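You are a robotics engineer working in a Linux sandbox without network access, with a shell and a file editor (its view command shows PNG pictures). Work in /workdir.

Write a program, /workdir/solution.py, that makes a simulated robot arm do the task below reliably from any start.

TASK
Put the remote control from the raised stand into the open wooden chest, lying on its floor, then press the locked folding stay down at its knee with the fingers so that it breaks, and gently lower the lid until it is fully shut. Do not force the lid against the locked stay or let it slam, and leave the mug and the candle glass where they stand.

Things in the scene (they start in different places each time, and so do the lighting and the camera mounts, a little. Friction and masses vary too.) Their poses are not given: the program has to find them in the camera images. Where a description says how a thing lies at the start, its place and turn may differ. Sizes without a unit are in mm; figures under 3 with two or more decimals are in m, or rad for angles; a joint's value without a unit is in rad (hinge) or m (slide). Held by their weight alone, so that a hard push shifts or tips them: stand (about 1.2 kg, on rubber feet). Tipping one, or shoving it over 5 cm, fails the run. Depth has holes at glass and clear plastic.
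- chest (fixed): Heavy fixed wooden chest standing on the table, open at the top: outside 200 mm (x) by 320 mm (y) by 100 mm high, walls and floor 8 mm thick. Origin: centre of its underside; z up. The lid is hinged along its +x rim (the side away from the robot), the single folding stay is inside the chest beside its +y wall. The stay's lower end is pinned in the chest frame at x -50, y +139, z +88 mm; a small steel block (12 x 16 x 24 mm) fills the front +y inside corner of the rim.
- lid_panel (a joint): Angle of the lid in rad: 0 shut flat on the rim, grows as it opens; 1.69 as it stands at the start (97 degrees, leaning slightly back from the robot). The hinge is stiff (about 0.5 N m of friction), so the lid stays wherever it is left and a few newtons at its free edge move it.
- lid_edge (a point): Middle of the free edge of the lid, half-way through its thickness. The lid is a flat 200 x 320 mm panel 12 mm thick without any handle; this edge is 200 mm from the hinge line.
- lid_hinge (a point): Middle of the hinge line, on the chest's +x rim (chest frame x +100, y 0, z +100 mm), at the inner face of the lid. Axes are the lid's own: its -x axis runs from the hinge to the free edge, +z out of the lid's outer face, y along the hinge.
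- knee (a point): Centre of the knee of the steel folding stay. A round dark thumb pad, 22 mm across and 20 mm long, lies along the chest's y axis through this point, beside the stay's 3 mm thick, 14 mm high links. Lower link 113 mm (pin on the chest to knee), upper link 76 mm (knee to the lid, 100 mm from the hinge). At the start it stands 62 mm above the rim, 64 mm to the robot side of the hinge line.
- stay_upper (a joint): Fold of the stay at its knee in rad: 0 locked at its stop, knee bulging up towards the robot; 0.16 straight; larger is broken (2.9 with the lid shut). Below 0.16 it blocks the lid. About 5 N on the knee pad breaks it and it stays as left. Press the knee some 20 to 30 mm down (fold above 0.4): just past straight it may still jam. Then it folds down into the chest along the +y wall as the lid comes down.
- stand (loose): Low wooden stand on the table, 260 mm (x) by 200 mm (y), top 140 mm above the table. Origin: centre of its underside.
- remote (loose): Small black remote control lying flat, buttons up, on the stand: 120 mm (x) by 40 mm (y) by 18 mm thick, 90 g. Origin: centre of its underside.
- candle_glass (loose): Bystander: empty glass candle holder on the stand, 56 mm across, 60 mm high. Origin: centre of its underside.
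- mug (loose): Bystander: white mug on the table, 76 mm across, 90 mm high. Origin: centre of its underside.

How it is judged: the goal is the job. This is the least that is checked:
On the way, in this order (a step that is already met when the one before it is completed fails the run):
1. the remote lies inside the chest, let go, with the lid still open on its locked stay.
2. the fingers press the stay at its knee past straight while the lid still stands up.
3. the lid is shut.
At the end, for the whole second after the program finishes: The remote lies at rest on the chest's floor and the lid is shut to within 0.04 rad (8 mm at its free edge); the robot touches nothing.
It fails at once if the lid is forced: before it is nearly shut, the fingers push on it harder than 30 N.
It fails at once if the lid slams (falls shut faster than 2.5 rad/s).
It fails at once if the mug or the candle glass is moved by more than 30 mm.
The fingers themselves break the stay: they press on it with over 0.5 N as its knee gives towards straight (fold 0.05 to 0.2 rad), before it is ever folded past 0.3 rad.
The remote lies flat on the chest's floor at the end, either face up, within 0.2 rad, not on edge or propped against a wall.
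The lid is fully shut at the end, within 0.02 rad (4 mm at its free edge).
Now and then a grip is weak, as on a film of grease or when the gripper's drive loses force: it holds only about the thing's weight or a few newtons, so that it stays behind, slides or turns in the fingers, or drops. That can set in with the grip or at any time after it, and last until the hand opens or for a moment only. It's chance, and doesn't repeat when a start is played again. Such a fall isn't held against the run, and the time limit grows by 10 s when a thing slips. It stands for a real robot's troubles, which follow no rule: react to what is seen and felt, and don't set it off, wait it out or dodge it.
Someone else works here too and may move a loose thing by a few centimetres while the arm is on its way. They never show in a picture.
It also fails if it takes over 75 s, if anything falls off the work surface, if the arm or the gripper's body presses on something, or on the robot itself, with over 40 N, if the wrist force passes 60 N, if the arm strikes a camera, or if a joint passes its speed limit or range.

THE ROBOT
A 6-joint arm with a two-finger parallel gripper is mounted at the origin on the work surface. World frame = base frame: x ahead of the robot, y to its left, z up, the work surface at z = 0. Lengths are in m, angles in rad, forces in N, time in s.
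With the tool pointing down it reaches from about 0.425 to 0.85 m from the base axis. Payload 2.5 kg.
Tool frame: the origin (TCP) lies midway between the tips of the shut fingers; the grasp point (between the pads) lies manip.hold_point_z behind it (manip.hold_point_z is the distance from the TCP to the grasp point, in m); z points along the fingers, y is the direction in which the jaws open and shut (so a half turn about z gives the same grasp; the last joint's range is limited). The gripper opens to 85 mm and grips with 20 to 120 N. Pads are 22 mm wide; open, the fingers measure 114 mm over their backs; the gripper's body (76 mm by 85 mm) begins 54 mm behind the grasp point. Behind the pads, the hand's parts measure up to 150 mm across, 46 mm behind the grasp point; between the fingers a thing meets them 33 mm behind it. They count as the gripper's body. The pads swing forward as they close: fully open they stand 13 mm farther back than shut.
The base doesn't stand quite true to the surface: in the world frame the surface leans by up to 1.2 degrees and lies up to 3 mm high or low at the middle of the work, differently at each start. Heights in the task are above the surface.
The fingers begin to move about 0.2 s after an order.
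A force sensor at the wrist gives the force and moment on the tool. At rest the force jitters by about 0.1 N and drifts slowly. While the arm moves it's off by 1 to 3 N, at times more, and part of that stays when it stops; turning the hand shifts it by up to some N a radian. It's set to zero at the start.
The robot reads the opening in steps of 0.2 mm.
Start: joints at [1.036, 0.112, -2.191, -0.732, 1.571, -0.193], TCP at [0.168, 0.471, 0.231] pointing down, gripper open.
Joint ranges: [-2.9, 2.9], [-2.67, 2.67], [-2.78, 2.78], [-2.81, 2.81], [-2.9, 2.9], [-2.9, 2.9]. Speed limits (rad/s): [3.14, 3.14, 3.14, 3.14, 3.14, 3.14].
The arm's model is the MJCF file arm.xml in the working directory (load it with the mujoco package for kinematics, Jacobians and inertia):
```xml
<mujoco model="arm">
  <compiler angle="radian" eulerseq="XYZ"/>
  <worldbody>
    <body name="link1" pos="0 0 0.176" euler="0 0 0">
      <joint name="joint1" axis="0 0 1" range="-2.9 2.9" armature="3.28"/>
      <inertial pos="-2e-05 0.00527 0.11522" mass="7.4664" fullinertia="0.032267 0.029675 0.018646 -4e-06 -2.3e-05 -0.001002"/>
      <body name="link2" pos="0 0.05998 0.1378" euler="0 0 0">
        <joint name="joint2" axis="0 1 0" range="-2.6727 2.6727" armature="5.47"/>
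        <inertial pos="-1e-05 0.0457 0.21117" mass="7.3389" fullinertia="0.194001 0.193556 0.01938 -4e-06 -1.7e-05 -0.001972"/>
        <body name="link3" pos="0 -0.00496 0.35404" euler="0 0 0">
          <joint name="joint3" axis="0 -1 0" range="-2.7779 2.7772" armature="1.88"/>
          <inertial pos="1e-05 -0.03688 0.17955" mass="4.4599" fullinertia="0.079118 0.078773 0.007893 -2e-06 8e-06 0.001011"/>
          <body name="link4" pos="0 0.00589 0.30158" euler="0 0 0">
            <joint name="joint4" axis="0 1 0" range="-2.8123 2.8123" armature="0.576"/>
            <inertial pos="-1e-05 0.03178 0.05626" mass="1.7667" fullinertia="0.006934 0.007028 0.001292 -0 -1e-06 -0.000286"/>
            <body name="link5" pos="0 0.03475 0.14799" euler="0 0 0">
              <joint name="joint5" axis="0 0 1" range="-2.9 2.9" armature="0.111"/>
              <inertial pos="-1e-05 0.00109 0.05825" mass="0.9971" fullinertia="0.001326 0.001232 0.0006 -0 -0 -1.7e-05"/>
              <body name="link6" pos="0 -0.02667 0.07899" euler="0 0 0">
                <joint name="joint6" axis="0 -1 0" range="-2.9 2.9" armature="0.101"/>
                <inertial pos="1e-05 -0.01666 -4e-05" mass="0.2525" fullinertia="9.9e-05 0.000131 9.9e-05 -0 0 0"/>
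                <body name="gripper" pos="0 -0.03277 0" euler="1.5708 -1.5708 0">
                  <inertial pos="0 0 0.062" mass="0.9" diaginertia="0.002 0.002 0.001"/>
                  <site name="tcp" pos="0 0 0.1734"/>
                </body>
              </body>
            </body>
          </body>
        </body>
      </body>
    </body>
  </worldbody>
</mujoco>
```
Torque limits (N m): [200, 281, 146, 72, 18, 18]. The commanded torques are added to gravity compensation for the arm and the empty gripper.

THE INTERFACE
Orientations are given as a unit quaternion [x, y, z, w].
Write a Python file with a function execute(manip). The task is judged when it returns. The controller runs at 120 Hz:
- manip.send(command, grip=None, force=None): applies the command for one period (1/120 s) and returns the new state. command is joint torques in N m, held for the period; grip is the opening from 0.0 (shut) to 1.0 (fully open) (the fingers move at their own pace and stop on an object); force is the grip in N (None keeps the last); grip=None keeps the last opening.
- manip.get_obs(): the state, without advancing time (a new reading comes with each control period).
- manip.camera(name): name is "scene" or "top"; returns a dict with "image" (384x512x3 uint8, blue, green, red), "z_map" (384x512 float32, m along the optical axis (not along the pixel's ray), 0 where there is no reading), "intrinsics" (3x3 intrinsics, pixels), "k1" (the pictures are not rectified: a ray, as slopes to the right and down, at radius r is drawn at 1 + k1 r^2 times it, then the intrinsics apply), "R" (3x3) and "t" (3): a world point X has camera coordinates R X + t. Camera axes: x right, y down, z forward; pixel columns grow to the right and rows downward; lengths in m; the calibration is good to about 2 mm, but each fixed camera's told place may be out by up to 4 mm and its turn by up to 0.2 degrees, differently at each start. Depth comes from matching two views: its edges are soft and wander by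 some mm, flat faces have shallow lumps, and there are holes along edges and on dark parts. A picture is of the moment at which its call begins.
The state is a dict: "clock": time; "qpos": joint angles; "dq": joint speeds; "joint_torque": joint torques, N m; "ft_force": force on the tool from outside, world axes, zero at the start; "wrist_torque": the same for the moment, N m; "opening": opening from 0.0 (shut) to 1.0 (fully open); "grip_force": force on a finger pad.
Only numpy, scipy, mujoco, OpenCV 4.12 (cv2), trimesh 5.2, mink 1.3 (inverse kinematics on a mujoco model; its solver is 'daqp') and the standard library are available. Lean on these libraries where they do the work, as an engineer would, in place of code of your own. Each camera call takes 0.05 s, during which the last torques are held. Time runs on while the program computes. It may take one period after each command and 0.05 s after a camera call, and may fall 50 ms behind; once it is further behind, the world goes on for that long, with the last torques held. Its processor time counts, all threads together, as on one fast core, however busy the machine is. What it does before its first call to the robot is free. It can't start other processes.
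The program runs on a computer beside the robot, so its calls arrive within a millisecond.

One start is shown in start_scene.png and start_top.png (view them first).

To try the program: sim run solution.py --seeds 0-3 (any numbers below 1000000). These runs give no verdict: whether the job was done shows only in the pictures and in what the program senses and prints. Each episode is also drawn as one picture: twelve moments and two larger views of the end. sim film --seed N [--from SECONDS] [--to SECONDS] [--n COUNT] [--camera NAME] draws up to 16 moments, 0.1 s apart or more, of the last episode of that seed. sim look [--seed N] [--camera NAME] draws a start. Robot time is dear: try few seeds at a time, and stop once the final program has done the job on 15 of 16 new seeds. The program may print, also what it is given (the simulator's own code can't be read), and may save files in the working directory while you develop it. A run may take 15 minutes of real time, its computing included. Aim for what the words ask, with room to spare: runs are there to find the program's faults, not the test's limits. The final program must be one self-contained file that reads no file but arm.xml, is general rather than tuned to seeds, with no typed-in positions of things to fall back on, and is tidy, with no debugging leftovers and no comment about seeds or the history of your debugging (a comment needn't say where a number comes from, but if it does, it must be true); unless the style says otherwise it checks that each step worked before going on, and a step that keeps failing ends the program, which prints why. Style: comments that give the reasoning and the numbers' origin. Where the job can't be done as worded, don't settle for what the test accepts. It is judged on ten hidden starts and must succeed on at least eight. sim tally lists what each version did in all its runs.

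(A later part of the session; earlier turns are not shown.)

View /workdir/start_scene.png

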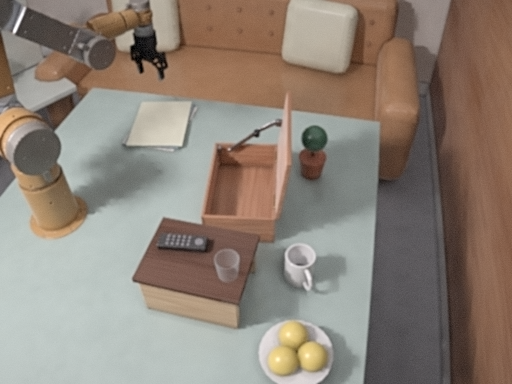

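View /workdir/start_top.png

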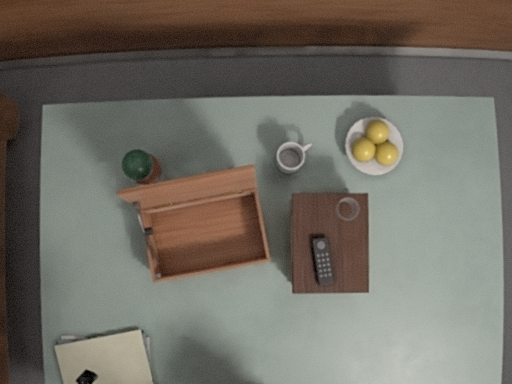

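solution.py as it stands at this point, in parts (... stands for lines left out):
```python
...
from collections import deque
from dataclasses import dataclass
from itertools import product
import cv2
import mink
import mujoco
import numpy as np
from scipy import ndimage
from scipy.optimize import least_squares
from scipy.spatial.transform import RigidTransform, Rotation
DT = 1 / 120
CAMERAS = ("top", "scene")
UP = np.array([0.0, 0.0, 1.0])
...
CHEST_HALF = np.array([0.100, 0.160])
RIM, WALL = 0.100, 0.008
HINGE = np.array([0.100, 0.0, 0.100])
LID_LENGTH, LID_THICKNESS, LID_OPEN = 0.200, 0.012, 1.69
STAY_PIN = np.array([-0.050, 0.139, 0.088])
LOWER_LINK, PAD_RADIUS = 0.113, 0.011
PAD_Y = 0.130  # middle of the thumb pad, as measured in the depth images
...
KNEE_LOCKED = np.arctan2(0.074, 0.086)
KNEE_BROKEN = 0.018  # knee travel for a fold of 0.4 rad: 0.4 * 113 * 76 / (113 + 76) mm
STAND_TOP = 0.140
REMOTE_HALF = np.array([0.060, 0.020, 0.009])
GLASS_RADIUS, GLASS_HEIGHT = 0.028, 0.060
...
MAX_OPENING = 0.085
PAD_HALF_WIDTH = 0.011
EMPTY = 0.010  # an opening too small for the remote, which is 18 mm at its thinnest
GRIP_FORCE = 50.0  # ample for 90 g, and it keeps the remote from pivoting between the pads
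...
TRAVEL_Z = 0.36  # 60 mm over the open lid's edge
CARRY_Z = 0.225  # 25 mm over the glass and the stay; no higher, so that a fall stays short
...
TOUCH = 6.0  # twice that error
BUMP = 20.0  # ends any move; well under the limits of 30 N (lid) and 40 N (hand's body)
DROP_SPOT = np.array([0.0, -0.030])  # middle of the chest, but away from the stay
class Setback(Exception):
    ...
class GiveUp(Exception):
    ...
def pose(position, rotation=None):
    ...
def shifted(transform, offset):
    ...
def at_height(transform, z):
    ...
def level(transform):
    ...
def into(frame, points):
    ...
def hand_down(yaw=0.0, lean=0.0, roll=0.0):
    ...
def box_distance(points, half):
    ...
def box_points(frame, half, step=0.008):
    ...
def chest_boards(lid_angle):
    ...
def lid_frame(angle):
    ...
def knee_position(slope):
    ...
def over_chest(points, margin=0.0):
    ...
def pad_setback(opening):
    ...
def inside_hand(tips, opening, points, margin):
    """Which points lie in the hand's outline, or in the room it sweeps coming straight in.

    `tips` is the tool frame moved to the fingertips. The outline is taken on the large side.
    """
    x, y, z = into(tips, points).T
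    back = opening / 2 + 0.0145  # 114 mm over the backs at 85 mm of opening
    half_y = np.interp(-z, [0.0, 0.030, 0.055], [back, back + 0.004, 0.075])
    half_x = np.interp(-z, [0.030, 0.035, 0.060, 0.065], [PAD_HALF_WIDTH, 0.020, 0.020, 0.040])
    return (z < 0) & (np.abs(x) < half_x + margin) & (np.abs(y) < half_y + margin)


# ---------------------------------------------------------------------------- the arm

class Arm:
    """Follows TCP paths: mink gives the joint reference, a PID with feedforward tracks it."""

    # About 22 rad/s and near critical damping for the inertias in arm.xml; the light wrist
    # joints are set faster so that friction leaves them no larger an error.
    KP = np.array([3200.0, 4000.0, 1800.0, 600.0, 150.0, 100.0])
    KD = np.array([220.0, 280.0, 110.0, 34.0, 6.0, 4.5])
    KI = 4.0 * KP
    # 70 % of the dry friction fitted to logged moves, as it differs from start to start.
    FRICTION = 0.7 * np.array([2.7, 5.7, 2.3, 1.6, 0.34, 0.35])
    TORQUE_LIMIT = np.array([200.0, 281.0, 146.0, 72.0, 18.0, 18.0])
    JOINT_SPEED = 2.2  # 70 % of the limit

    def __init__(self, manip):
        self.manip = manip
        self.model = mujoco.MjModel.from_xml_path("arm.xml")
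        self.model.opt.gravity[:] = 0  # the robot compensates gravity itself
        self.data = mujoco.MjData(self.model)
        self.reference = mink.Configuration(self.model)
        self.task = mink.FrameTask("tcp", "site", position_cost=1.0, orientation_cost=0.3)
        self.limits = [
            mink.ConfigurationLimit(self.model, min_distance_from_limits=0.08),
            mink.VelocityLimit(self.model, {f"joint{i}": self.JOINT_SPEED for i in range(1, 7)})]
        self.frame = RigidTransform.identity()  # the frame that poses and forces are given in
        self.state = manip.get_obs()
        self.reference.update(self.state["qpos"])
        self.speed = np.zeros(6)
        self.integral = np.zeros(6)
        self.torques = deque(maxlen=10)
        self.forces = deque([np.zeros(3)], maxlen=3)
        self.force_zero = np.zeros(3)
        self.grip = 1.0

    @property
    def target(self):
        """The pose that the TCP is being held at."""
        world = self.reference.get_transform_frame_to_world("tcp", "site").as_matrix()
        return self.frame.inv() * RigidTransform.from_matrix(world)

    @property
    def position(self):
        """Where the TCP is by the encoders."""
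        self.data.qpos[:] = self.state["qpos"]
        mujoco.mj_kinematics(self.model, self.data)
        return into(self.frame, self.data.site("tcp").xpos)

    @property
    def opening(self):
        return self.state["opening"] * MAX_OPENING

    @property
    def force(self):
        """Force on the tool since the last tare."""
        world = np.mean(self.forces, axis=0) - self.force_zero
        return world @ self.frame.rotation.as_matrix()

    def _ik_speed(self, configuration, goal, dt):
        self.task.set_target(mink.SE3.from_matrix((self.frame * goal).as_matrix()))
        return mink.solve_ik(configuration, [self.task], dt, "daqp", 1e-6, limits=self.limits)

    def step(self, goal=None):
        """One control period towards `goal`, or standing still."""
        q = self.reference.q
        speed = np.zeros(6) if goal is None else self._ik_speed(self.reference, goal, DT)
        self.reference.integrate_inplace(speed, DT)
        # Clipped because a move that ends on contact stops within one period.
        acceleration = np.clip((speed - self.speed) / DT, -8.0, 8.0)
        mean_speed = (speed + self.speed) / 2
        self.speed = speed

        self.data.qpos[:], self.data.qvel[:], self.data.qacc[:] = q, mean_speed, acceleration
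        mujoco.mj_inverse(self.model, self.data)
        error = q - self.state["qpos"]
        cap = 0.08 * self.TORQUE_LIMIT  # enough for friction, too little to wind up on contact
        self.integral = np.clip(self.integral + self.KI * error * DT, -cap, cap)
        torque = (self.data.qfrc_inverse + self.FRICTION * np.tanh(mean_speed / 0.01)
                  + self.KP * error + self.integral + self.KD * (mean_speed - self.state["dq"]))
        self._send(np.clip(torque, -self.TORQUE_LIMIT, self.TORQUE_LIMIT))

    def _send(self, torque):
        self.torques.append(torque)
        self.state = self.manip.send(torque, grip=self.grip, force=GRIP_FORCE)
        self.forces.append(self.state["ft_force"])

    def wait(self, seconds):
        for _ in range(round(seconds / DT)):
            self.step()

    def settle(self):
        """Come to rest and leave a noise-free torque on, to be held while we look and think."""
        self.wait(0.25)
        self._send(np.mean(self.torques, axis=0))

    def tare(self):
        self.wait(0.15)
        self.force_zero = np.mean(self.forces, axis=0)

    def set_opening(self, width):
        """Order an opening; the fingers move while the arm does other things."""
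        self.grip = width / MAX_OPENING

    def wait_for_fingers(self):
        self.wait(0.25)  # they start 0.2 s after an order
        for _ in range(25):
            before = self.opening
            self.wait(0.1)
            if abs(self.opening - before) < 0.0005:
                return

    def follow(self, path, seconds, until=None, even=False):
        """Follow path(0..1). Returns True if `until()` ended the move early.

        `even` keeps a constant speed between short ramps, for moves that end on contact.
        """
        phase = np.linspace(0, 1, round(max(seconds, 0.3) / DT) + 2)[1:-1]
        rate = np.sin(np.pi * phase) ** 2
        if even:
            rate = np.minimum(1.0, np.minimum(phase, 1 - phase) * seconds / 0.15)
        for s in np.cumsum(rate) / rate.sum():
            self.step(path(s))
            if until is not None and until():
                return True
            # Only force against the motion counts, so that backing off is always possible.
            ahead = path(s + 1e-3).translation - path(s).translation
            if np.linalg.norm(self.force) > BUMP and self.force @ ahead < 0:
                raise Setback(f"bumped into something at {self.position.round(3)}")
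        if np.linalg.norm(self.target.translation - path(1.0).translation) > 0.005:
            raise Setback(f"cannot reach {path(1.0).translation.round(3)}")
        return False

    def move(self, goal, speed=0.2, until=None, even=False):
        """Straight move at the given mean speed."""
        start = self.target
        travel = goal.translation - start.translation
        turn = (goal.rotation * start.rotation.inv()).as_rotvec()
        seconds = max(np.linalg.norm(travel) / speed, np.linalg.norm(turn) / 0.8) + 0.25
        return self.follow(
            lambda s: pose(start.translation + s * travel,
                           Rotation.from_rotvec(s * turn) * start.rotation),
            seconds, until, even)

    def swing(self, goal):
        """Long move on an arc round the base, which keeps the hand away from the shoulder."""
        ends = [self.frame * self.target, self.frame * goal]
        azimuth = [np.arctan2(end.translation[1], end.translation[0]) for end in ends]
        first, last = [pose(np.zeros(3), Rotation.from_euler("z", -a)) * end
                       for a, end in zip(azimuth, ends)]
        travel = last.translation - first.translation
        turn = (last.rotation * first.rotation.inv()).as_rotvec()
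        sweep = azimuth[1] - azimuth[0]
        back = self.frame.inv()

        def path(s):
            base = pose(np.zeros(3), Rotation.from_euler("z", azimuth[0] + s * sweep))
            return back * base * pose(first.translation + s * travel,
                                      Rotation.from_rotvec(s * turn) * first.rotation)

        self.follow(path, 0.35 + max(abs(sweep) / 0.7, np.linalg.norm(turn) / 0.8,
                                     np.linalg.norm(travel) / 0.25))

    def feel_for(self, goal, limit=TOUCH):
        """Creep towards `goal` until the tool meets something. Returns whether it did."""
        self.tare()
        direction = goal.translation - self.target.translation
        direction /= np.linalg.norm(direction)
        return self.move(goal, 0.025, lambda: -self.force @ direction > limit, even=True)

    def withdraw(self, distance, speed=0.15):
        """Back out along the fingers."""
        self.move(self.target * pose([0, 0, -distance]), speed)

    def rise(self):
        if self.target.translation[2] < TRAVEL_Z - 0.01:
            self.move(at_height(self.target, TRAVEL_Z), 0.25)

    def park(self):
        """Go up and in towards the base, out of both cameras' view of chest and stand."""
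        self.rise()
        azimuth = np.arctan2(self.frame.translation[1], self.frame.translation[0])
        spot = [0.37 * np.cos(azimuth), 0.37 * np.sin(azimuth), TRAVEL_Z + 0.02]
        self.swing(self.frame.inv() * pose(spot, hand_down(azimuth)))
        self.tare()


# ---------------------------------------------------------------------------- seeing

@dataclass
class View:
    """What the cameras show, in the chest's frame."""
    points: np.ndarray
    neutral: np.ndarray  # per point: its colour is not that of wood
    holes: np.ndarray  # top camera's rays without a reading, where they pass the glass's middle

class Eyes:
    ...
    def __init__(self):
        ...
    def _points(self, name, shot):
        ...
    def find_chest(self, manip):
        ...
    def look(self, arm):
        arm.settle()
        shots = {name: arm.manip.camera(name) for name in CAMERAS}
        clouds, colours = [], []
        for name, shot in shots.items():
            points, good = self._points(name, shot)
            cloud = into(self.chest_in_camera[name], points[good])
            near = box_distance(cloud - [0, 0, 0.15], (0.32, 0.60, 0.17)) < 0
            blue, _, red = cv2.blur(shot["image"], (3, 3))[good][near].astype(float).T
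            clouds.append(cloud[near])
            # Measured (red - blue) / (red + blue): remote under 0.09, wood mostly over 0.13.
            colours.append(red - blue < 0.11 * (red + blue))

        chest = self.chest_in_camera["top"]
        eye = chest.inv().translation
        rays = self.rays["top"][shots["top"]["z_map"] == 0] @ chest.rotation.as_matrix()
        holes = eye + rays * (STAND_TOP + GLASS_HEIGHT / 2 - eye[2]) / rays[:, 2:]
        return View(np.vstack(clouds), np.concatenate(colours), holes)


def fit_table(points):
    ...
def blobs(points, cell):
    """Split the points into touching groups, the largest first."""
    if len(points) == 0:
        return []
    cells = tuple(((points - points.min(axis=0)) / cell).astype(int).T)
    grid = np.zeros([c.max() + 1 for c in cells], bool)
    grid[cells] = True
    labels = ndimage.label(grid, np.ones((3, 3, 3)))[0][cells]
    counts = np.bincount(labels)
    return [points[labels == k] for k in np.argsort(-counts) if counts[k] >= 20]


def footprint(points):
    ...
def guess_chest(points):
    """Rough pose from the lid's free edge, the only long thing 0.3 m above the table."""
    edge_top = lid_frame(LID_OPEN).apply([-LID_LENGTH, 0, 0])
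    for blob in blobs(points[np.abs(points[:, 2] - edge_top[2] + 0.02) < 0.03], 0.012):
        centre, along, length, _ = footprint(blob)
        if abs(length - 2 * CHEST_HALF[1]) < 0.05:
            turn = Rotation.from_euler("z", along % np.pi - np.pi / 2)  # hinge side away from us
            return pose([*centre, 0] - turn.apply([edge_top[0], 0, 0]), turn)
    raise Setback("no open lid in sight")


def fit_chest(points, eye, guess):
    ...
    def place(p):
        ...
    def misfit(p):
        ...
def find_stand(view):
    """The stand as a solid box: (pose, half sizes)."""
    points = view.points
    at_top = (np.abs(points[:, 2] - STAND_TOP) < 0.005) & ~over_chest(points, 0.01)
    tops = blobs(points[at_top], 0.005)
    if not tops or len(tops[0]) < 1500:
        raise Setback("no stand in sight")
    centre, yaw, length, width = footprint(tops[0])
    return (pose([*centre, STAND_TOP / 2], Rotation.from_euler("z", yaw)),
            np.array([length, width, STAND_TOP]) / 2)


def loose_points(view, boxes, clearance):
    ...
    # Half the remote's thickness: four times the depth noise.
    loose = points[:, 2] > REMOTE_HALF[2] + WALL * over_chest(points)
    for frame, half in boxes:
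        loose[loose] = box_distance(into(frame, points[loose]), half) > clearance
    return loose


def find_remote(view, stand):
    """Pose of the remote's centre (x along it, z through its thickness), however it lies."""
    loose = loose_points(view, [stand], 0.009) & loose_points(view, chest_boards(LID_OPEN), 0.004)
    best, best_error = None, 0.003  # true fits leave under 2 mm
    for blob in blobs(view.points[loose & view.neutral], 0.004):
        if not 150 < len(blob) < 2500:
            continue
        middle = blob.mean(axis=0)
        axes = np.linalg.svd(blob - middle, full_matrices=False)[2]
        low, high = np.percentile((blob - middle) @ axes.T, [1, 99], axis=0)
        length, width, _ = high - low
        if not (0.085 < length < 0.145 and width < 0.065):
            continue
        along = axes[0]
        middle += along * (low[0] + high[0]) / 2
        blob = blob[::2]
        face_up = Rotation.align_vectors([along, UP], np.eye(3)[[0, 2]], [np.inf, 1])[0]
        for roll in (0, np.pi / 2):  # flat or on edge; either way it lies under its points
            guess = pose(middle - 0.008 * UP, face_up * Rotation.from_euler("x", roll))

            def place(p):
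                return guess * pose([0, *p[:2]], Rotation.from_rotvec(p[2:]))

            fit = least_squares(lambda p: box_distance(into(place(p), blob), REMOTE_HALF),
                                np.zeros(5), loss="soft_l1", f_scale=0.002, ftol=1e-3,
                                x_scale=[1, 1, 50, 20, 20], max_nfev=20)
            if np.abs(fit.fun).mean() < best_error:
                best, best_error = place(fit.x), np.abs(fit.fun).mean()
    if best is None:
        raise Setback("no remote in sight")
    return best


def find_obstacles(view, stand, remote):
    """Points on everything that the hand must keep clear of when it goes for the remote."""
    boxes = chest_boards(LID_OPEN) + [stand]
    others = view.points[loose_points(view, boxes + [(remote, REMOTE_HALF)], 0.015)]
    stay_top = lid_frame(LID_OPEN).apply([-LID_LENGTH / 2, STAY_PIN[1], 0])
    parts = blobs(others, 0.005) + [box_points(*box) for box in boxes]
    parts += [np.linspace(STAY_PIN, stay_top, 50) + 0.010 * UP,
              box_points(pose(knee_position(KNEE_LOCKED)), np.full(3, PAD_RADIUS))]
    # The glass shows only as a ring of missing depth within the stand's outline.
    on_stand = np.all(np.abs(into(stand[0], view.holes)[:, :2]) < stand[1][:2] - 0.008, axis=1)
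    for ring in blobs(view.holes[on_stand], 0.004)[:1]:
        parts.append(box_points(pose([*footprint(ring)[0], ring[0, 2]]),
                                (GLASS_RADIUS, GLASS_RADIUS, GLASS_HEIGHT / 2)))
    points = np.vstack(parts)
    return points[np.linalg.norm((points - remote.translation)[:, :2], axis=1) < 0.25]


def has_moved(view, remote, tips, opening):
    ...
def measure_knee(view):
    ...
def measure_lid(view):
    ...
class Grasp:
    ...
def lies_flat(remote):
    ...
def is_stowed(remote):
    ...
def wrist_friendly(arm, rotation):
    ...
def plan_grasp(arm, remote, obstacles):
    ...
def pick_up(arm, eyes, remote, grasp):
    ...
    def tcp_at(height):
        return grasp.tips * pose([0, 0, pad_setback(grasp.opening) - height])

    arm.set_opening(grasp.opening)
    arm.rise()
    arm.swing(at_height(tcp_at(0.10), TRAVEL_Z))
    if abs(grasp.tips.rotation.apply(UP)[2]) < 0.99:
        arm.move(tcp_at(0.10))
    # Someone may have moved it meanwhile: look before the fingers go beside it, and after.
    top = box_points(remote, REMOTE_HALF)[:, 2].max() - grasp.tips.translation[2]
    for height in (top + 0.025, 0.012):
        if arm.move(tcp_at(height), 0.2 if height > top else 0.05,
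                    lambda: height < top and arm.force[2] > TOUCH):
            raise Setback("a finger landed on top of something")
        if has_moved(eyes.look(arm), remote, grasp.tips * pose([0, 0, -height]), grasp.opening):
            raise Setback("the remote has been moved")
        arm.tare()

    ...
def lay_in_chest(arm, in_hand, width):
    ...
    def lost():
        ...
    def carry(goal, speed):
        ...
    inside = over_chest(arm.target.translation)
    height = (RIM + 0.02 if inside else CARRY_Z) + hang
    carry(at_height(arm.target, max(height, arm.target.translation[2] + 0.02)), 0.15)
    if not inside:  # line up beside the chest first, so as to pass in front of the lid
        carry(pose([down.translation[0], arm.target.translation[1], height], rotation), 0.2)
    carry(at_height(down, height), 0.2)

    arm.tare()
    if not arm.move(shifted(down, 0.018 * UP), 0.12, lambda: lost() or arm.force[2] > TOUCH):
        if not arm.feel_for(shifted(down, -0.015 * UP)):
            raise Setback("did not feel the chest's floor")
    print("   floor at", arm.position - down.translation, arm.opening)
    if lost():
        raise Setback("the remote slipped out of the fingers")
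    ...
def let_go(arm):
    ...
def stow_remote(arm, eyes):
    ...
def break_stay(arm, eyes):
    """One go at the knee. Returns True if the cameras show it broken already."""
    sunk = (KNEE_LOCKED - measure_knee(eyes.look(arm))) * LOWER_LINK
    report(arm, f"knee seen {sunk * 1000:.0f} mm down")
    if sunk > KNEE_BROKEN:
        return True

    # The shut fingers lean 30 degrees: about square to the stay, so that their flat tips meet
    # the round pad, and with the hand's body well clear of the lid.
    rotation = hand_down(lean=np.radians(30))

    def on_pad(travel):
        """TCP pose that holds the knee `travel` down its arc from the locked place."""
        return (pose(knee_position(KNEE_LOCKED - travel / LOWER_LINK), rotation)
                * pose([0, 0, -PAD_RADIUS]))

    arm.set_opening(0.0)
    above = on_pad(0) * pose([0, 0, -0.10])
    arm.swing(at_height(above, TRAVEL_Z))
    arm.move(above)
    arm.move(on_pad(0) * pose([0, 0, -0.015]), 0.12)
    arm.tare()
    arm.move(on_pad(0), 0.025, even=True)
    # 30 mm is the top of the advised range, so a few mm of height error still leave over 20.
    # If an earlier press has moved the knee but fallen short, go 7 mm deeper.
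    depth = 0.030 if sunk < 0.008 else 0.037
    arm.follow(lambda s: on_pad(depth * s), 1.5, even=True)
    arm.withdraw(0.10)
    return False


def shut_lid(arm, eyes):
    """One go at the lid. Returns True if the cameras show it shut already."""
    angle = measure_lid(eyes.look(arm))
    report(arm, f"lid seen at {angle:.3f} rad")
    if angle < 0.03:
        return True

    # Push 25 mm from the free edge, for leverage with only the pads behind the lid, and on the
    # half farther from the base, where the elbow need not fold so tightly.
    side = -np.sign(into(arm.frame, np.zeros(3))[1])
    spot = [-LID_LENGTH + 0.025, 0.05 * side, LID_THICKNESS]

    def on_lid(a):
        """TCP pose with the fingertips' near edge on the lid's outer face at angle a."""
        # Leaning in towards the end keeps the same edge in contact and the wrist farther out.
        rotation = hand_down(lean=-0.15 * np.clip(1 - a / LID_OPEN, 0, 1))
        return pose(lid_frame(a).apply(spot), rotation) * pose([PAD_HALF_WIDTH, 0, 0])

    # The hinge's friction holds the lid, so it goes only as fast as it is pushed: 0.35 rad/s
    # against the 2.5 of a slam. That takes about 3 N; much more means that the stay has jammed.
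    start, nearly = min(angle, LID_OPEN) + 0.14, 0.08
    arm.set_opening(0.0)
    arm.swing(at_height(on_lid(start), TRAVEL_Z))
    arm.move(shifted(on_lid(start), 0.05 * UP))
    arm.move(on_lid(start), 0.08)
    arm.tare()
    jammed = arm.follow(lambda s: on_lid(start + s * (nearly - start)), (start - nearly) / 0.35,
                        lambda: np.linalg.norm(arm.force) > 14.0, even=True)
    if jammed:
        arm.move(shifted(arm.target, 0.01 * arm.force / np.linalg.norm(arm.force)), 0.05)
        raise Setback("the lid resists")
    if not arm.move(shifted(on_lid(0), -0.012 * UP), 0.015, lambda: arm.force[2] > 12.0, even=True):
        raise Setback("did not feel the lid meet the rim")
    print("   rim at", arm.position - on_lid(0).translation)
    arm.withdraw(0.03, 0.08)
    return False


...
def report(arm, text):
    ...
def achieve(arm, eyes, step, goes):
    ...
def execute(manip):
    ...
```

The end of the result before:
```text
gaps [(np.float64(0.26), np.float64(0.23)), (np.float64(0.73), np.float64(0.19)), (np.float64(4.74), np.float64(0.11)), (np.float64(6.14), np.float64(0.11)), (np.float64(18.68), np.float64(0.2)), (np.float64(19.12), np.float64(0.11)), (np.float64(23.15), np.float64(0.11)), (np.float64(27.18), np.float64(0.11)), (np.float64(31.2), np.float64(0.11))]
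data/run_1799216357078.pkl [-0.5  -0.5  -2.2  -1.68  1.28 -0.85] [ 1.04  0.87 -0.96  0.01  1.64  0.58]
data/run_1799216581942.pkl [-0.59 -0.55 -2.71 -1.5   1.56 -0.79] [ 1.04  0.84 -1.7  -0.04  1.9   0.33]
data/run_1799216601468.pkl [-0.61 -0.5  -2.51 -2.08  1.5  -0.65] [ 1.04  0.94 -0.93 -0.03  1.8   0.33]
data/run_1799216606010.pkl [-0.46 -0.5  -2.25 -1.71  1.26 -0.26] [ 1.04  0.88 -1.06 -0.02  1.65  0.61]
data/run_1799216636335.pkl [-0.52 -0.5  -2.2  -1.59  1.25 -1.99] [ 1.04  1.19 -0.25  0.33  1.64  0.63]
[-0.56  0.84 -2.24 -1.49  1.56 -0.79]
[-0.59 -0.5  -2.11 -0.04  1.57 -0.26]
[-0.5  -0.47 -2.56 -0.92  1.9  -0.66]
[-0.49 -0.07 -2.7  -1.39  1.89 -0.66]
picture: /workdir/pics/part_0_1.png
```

```bash
cd /workdir; python - <<'E'
s=open('solution.py').read()
def rep(a,b):
    global s
    assert s.count(a)==1,(s.count(a),a)
    s=s.replace(a,b)
rep('''    def step(self, goal=None):''','''    def elbow_fold(self, goal):
        """How far joint 3 would be bent with the TCP at `goal`."""
        trial = mink.Configuration(self.model, self.reference.q)
        for _ in range(25):
            trial.integrate_inplace(self._ik_speed(trial, goal, 0.1), 0.1)
        return abs(trial.q[2])

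    def step(self, goal=None):''')
a=s.index("    # The shut fingers lean 30 degrees");b=s.index("    arm.tare()\n    arm.move(on_pad(0), 0.025")
s=s[:a]+'''    def on_pad(travel):
        """TCP pose that holds the knee `travel` down its arc from the locked place."""
        return (pose(knee_position(KNEE_LOCKED - travel / LOWER_LINK), hand_down(lean=lean))
                * pose([0, 0, -PAD_RADIUS]))

    # The shut fingers press with their flat tips. Leaning them puts them square to the stay and
    # the hand far from the lid, but draws the wrist in, so lean only as far as leaves the elbow
    # 0.25 rad of its range. At 6 degrees the hand's body still clears the lid by 20 mm.
    for lean in np.radians([24, 18, 12, 6]):
        ready = on_pad(0) * pose([0, 0, -0.015])
        if arm.elbow_fold(ready) < 2.53:
            break

    arm.set_opening(0.0)
    arm.swing(at_height(ready, TRAVEL_Z))
    arm.move(ready, 0.18)
'''+s[b:]
rep("    arm.withdraw(0.10)\n","    arm.move(ready, 0.1)\n")
a=s.index("    # Push 25 mm from the free edge");b=s.index("    def on_lid")
s=s[:a]+'''    # Push 25 mm from the free edge: good leverage, and only the pads go behind the lid.
    spot = [-LID_LENGTH + 0.025, 0.0, LID_THICKNESS]

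'''+s[b:]
rep("""    neutral: np.ndarray  # per point: its colour is not that of wood
""","""    neutral: np.ndarray  # per point: its colour is not that of wood
    shade: np.ndarray  # per point: its brightness over that of the table
""")
rep("clouds, colours = [], []","clouds, neutral, shade = [], [], []")
rep("""            near = box_distance(cloud - [0, 0, 0.15], (0.32, 0.60, 0.17)) < 0
""","""            near = box_distance(cloud - [0, 0, 0.15], (0.45, 0.70, 0.17)) < 0
""")
rep("""            colours.append(red - blue < 0.11 * (red + blue))
""","""            neutral.append(red - blue < 0.11 * (red + blue))
            shade.append((red + blue) / np.median((red + blue)[clouds[-1][:, 2] < 0.005]))
""")
rep("np.concatenate(colours), holes)","np.concatenate(neutral), np.concatenate(shade), holes)")
rep('''    """Split the points into touching groups, the largest first."""''','''    """Split the points into touching groups, the largest first, each as a mask."""''')
rep("return [points[labels == k] for k","return [labels == k for k")
rep("""    for blob in blobs(points[np.abs(points[:, 2] - edge_top[2] + 0.02) < 0.03], 0.012):
        centre, along, length, _ = footprint(blob)""","""    high = points[np.abs(points[:, 2] - edge_top[2] + 0.02) < 0.03]
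    for blob in blobs(high, 0.012):
        centre, along, length, _ = footprint(high[blob])""")
rep("""    at_top = (np.abs(points[:, 2] - STAND_TOP) < 0.005) & ~over_chest(points, 0.01)
    tops = blobs(points[at_top], 0.005)
    if not tops or len(tops[0]) < 1500:""","""    points = points[(np.abs(points[:, 2] - STAND_TOP) < 0.005) & ~over_chest(points, 0.01)]
    tops = blobs(points, 0.005)
    if not tops or tops[0].sum() < 1500:""")
rep("footprint(tops[0])","footprint(points[tops[0]])")
a=s.index("def find_remote");b=s.index("def find_obstacles")
s=s[:a]+'''def fit_remote(points):
    """The remote's box fitted to the points, or None if they do not have its shape."""
    middle = points.mean(axis=0)
    axes = np.linalg.svd(points - middle, full_matrices=False)[2]
    low, high = np.percentile((points - middle) @ axes.T, [1, 99], axis=0)
    length, width, _ = high - low
    if not (0.085 < length < 0.145 and 0.012 < width < 0.065):  # soft edges, part hidden
        return None
    middle += axes[0] * (low[0] + high[0]) / 2
    face_up = Rotation.align_vectors([axes[0], UP], np.eye(3)[[0, 2]], [np.inf, 1])[0]
    fits = []
    for roll in (0, np.pi / 2):  # flat or on edge; either way it lies under its points
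        guess = pose(middle - 0.008 * UP, face_up * Rotation.from_euler("x", roll))

        def place(p):
            return guess * pose([0, *p[:2]], Rotation.from_rotvec(p[2:]))

        fit = least_squares(lambda p: box_distance(into(place(p), points), REMOTE_HALF),
                            np.zeros(5), loss="soft_l1", f_scale=0.002, ftol=1e-3,
                            x_scale=[1, 1, 50, 20, 20], max_nfev=20)
        fits.append((np.abs(fit.fun).mean(), place(fit.x)))
    error, remote = min(fits, key=lambda fit: fit[0])
    print("   fit", [round(f[0], 4) for f in fits], len(points), high - low)
    return remote if error < 0.003 else None


def find_remote(view, stand):
    """Pose of the remote's centre (x along it, z through its thickness), however it lies."""
    loose = loose_points(view, [stand], 0.009) & loose_points(view, chest_boards(LID_OPEN), 0.004)
    points, shade = view.points[loose & view.neutral], view.shade[loose & view.neutral]
    # The darkest thing of the right shape. It is judged by its darker third, since one camera
    # may see a glare on it.
    candidates = [(np.percentile(shade[blob], 30), points[blob])
                  for blob in blobs(points, 0.004) if blob.sum() > 150]
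    print("   shades", [(round(d, 2), len(b), b.mean(0).round(2)) for d, b in candidates])
    for darkness, blob in sorted(candidates, key=lambda candidate: candidate[0]):
        if darkness < 0.85 and (remote := fit_remote(blob)) is not None:
            return remote
    raise Setback("no remote in sight")


'''+s[b:]
rep("parts = blobs(others, 0.005) + [box","parts = [others[blob] for blob in blobs(others, 0.005)] + [box")
rep("""    on_stand = np.all(np.abs(into(stand[0], view.holes)[:, :2]) < stand[1][:2] - 0.008, axis=1)
    for ring in blobs(view.holes[on_stand], 0.004)[:1]:
        parts.append(box_points(pose([*footprint(ring)[0], ring[0, 2]]),""","""    inset = np.abs(into(stand[0], view.holes)[:, :2]) < stand[1][:2] - 0.008
    holes = view.holes[inset.all(axis=1)]
    for ring in blobs(holes, 0.004)[:1]:
        print("   glass", footprint(holes[ring]))
        parts.append(box_points(pose([*footprint(holes[ring])[0], holes[0, 2]]),""")
open('solution.py','w').write(s)
E
cat > dev/replay.py <<'E'
import sys;sys.path.insert(0,'.')
import pickle,glob,time,numpy as np,solution as S
np.set_printoptions(precision=3,suppress=True,legacy='1.25',linewidth=200)
class M:
    def camera(s,n): return s.d[n]
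class A:
    def settle(s):pass
def views(f):
    sh=pickle.load(open(f,'rb'))['shots'];m=M();a=A();a.manip=m;e=S.Eyes()
    for i in range(0,len(sh),2):
        m.d={n:c for n,_,c in sh[i:i+2]}
        if i==0: a.frame=e.find_chest(m);continue
        yield i//2,sh[i][1],a,e.look(a),m.d
if __name__=='__main__':
  for f in sys.argv[1:]:
    print(f)
    for i,t,a,v,_ in views(f):
        if i in(2,3) or S.measure_lid(v)<1: continue
        print(' t',round(t,1))
        try:
            st=S.find_stand(v);r=S.find_remote(v,st);print('   ->',r.translation,r.rotation.as_euler('ZYX'),S.is_stowed(r))
            if i==1:S.find_obstacles(v,st,r)
        except S.Setback as e: print(e)
        if i>3:break
E
OMP_NUM_THREADS=1 python dev/replay.py data/run_*
```

View /workdir/pics/plot.png

```text
data/run_1799216357078.pkl
 t 0.7
   shades [(1.28, 3517, array([-0.41,  0.24,  0.02])), (0.92, 2329, array([ 0.34, -0.33,  0.05])), (0.52, 1399, array([ 0.06, -0.3 ,  0.16])), (0.73, 1155, array([ 0.26, -0.1 ,  0.05])), (0.44, 1044, array([0.15, 0.22, 0.17])), (0.55, 967, array([-0.42, -0.29,  0.28]))]
   fit [0.0017, 0.0018] 1399 [0.117 0.044 0.013]
   -> [ 0.054 -0.298  0.15 ] [-2.52   0.002  0.023] False
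   glass (array([ 0.156, -0.268]), 1.8093990988015083, 0.058864694088697433, 0.053066980093717575)
 t 19.7
   shades [(1.26, 3561, array([-0.41,  0.24,  0.02])), (0.92, 2375, array([ 0.35, -0.33,  0.05])), (0.73, 1138, array([ 0.26, -0.1 ,  0.05])), (0.42, 1029, array([0.15, 0.21, 0.17])), (0.44, 627, array([-0.  , -0.03,  0.02])), (0.56, 292, array([-0.43, -0.32,  0.3 ]))]
   fit [0.002, 0.0028] 627 [0.103 0.036 0.012]
   -> [ 0.001 -0.035  0.016] [ 3.096  0.013 -0.005] True
data/run_1799216581942.pkl
 t 0.7
   shades [(1.47, 3123, array([-0.15,  0.64,  0.02])), (1.03, 2457, array([ 0.24, -0.21,  0.05])), (0.8, 1320, array([0.33, 0.06, 0.05])), (0.44, 1088, array([-0.36,  0.2 ,  0.28])), (0.61, 1071, array([0.12, 0.35, 0.16])), (0.41, 1045, array([0.39, 0.37, 0.17]))]
   fit [0.0019, 0.0019] 1071 [0.122 0.046 0.013]
   -> [0.125 0.35  0.148] [2.808 0.001 0.066] False
   glass (array([0.262, 0.299]), 1.332639018414871, 0.051791924983263016, 0.05176990479230881)
 t 18.7
   shades [(1.43, 3038, array([-0.15,  0.64,  0.02])), (1.0, 2413, array([ 0.24, -0.21,  0.05])), (0.77, 1264, array([0.33, 0.06, 0.05])), (0.41, 1047, array([0.39, 0.37, 0.17])), (0.56, 947, array([-0.  , -0.03,  0.02])), (0.5, 293, array([-0.32,  0.3 ,  0.3 ])), (0.44, 258, array([-0.43,  0.18,  0.29]))]
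   fit [0.002, 0.0021] 947 [0.111 0.039 0.013]
   -> [ 0.001 -0.024  0.016] [3.119 0.014 0.014] True
data/run_1799216601468.pkl
 t 0.8
   shades [(1.36, 3536, array([-0.36,  0.64,  0.02])), (0.8, 2118, array([ 0.23, -0.12,  0.05])), (0.7, 1111, array([0.26, 0.19, 0.05])), (0.51, 1024, array([0.24, 0.48, 0.17])), (0.4, 969, array([-0.03,  0.33,  0.16]))]
   fit [0.0019, 0.002] 969 [0.114 0.042 0.013]
   -> [-0.029  0.327  0.149] [ 2.842 -0.002 -0.027] False
   glass (array([0.117, 0.329]), 0.7656605444524895, 0.054665014147758484, 0.05435871705412865)
 t 18.9
   shades [(1.37, 3478, array([-0.36,  0.64,  0.02])), (0.79, 2068, array([ 0.23, -0.12,  0.05])), (0.7, 1230, array([0.26, 0.19, 0.05])), (0.49, 1004, array([0.24, 0.48, 0.17])), (0.43, 947, array([ 0.  , -0.03,  0.03]))]
   fit [0.0021, 0.0022] 947 [0.108 0.039 0.013]
   -> [ 0.001 -0.029  0.017] [-3.121 -0.017  0.107] True
data/run_1799216606010.pkl
 t 0.7
   shades [(1.33, 4996, array([-0.39,  0.23,  0.02])), (0.92, 2531, array([ 0.35, -0.44,  0.05])), (0.49, 1220, array([ 0.09, -0.3 ,  0.16])), (0.69, 1066, array([ 0.29, -0.1 ,  0.05])), (0.32, 1027, array([0.19, 0.17, 0.17])), (0.46, 847, array([-0.4 , -0.3 ,  0.29]))]
   fit [0.0018, 0.0036] 1220 [0.116 0.042 0.013]
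   -> [ 0.087 -0.298  0.149] [-3.125  0.001  0.04 ] False
   glass (array([ 0.213, -0.3  ]), 1.8030407684094305, 0.06089111790060997, 0.05219753086566925)
 t 19.2
   shades [(1.29, 5171, array([-0.39,  0.23,  0.02])), (0.91, 2591, array([ 0.35, -0.44,  0.05])), (0.66, 1113, array([ 0.29, -0.1 ,  0.05])), (0.3, 1002, array([0.19, 0.17, 0.17])), (0.38, 566, array([-0.  , -0.03,  0.02])), (0.46, 383, array([-0.42, -0.34,  0.3 ]))]
   fit [0.0021, 0.0025] 566 [0.101 0.032 0.014]
   -> [ 0.001 -0.037  0.016] [ 3.108  0.023 -0.115] True
data/run_1799216636335.pkl
 t 0.7
   shades [(1.38, 4107, array([-0.4 ,  0.21,  0.02])), (0.93, 1734, array([ 0.36, -0.44,  0.05])), (0.56, 1352, array([ 0.04, -0.36,  0.16])), (0.72, 1206, array([ 0.27, -0.16,  0.05])), (0.53, 1113, array([-0.42, -0.33,  0.28])), (0.38, 1022, array([0.19, 0.17, 0.17]))]
   fit [0.0016, 0.0018] 1352 [0.116 0.042 0.013]
   -> [ 0.042 -0.361  0.15 ] [-3.053  0.006  0.045] False
   glass (array([ 0.164, -0.32 ]), 1.7967002811966561, 0.05781729891896248, 0.04683559387922287)
 t 19.3
   shades [(1.31, 4064, array([-0.4 ,  0.21,  0.02])), (0.89, 1707, array([ 0.36, -0.44,  0.05])), (0.68, 1265, array([ 0.27, -0.16,  0.05])), (0.37, 1007, array([0.19, 0.17, 0.17])), (0.39, 588, array([-0.  , -0.03,  0.02])), (0.52, 406, array([-0.43, -0.36,  0.3 ]))]
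   fit [0.0023, 0.0029] 588 [0.101 0.036 0.013]
   -> [ 0.001 -0.039  0.016] [ 3.112  0.003 -0.018] True
```

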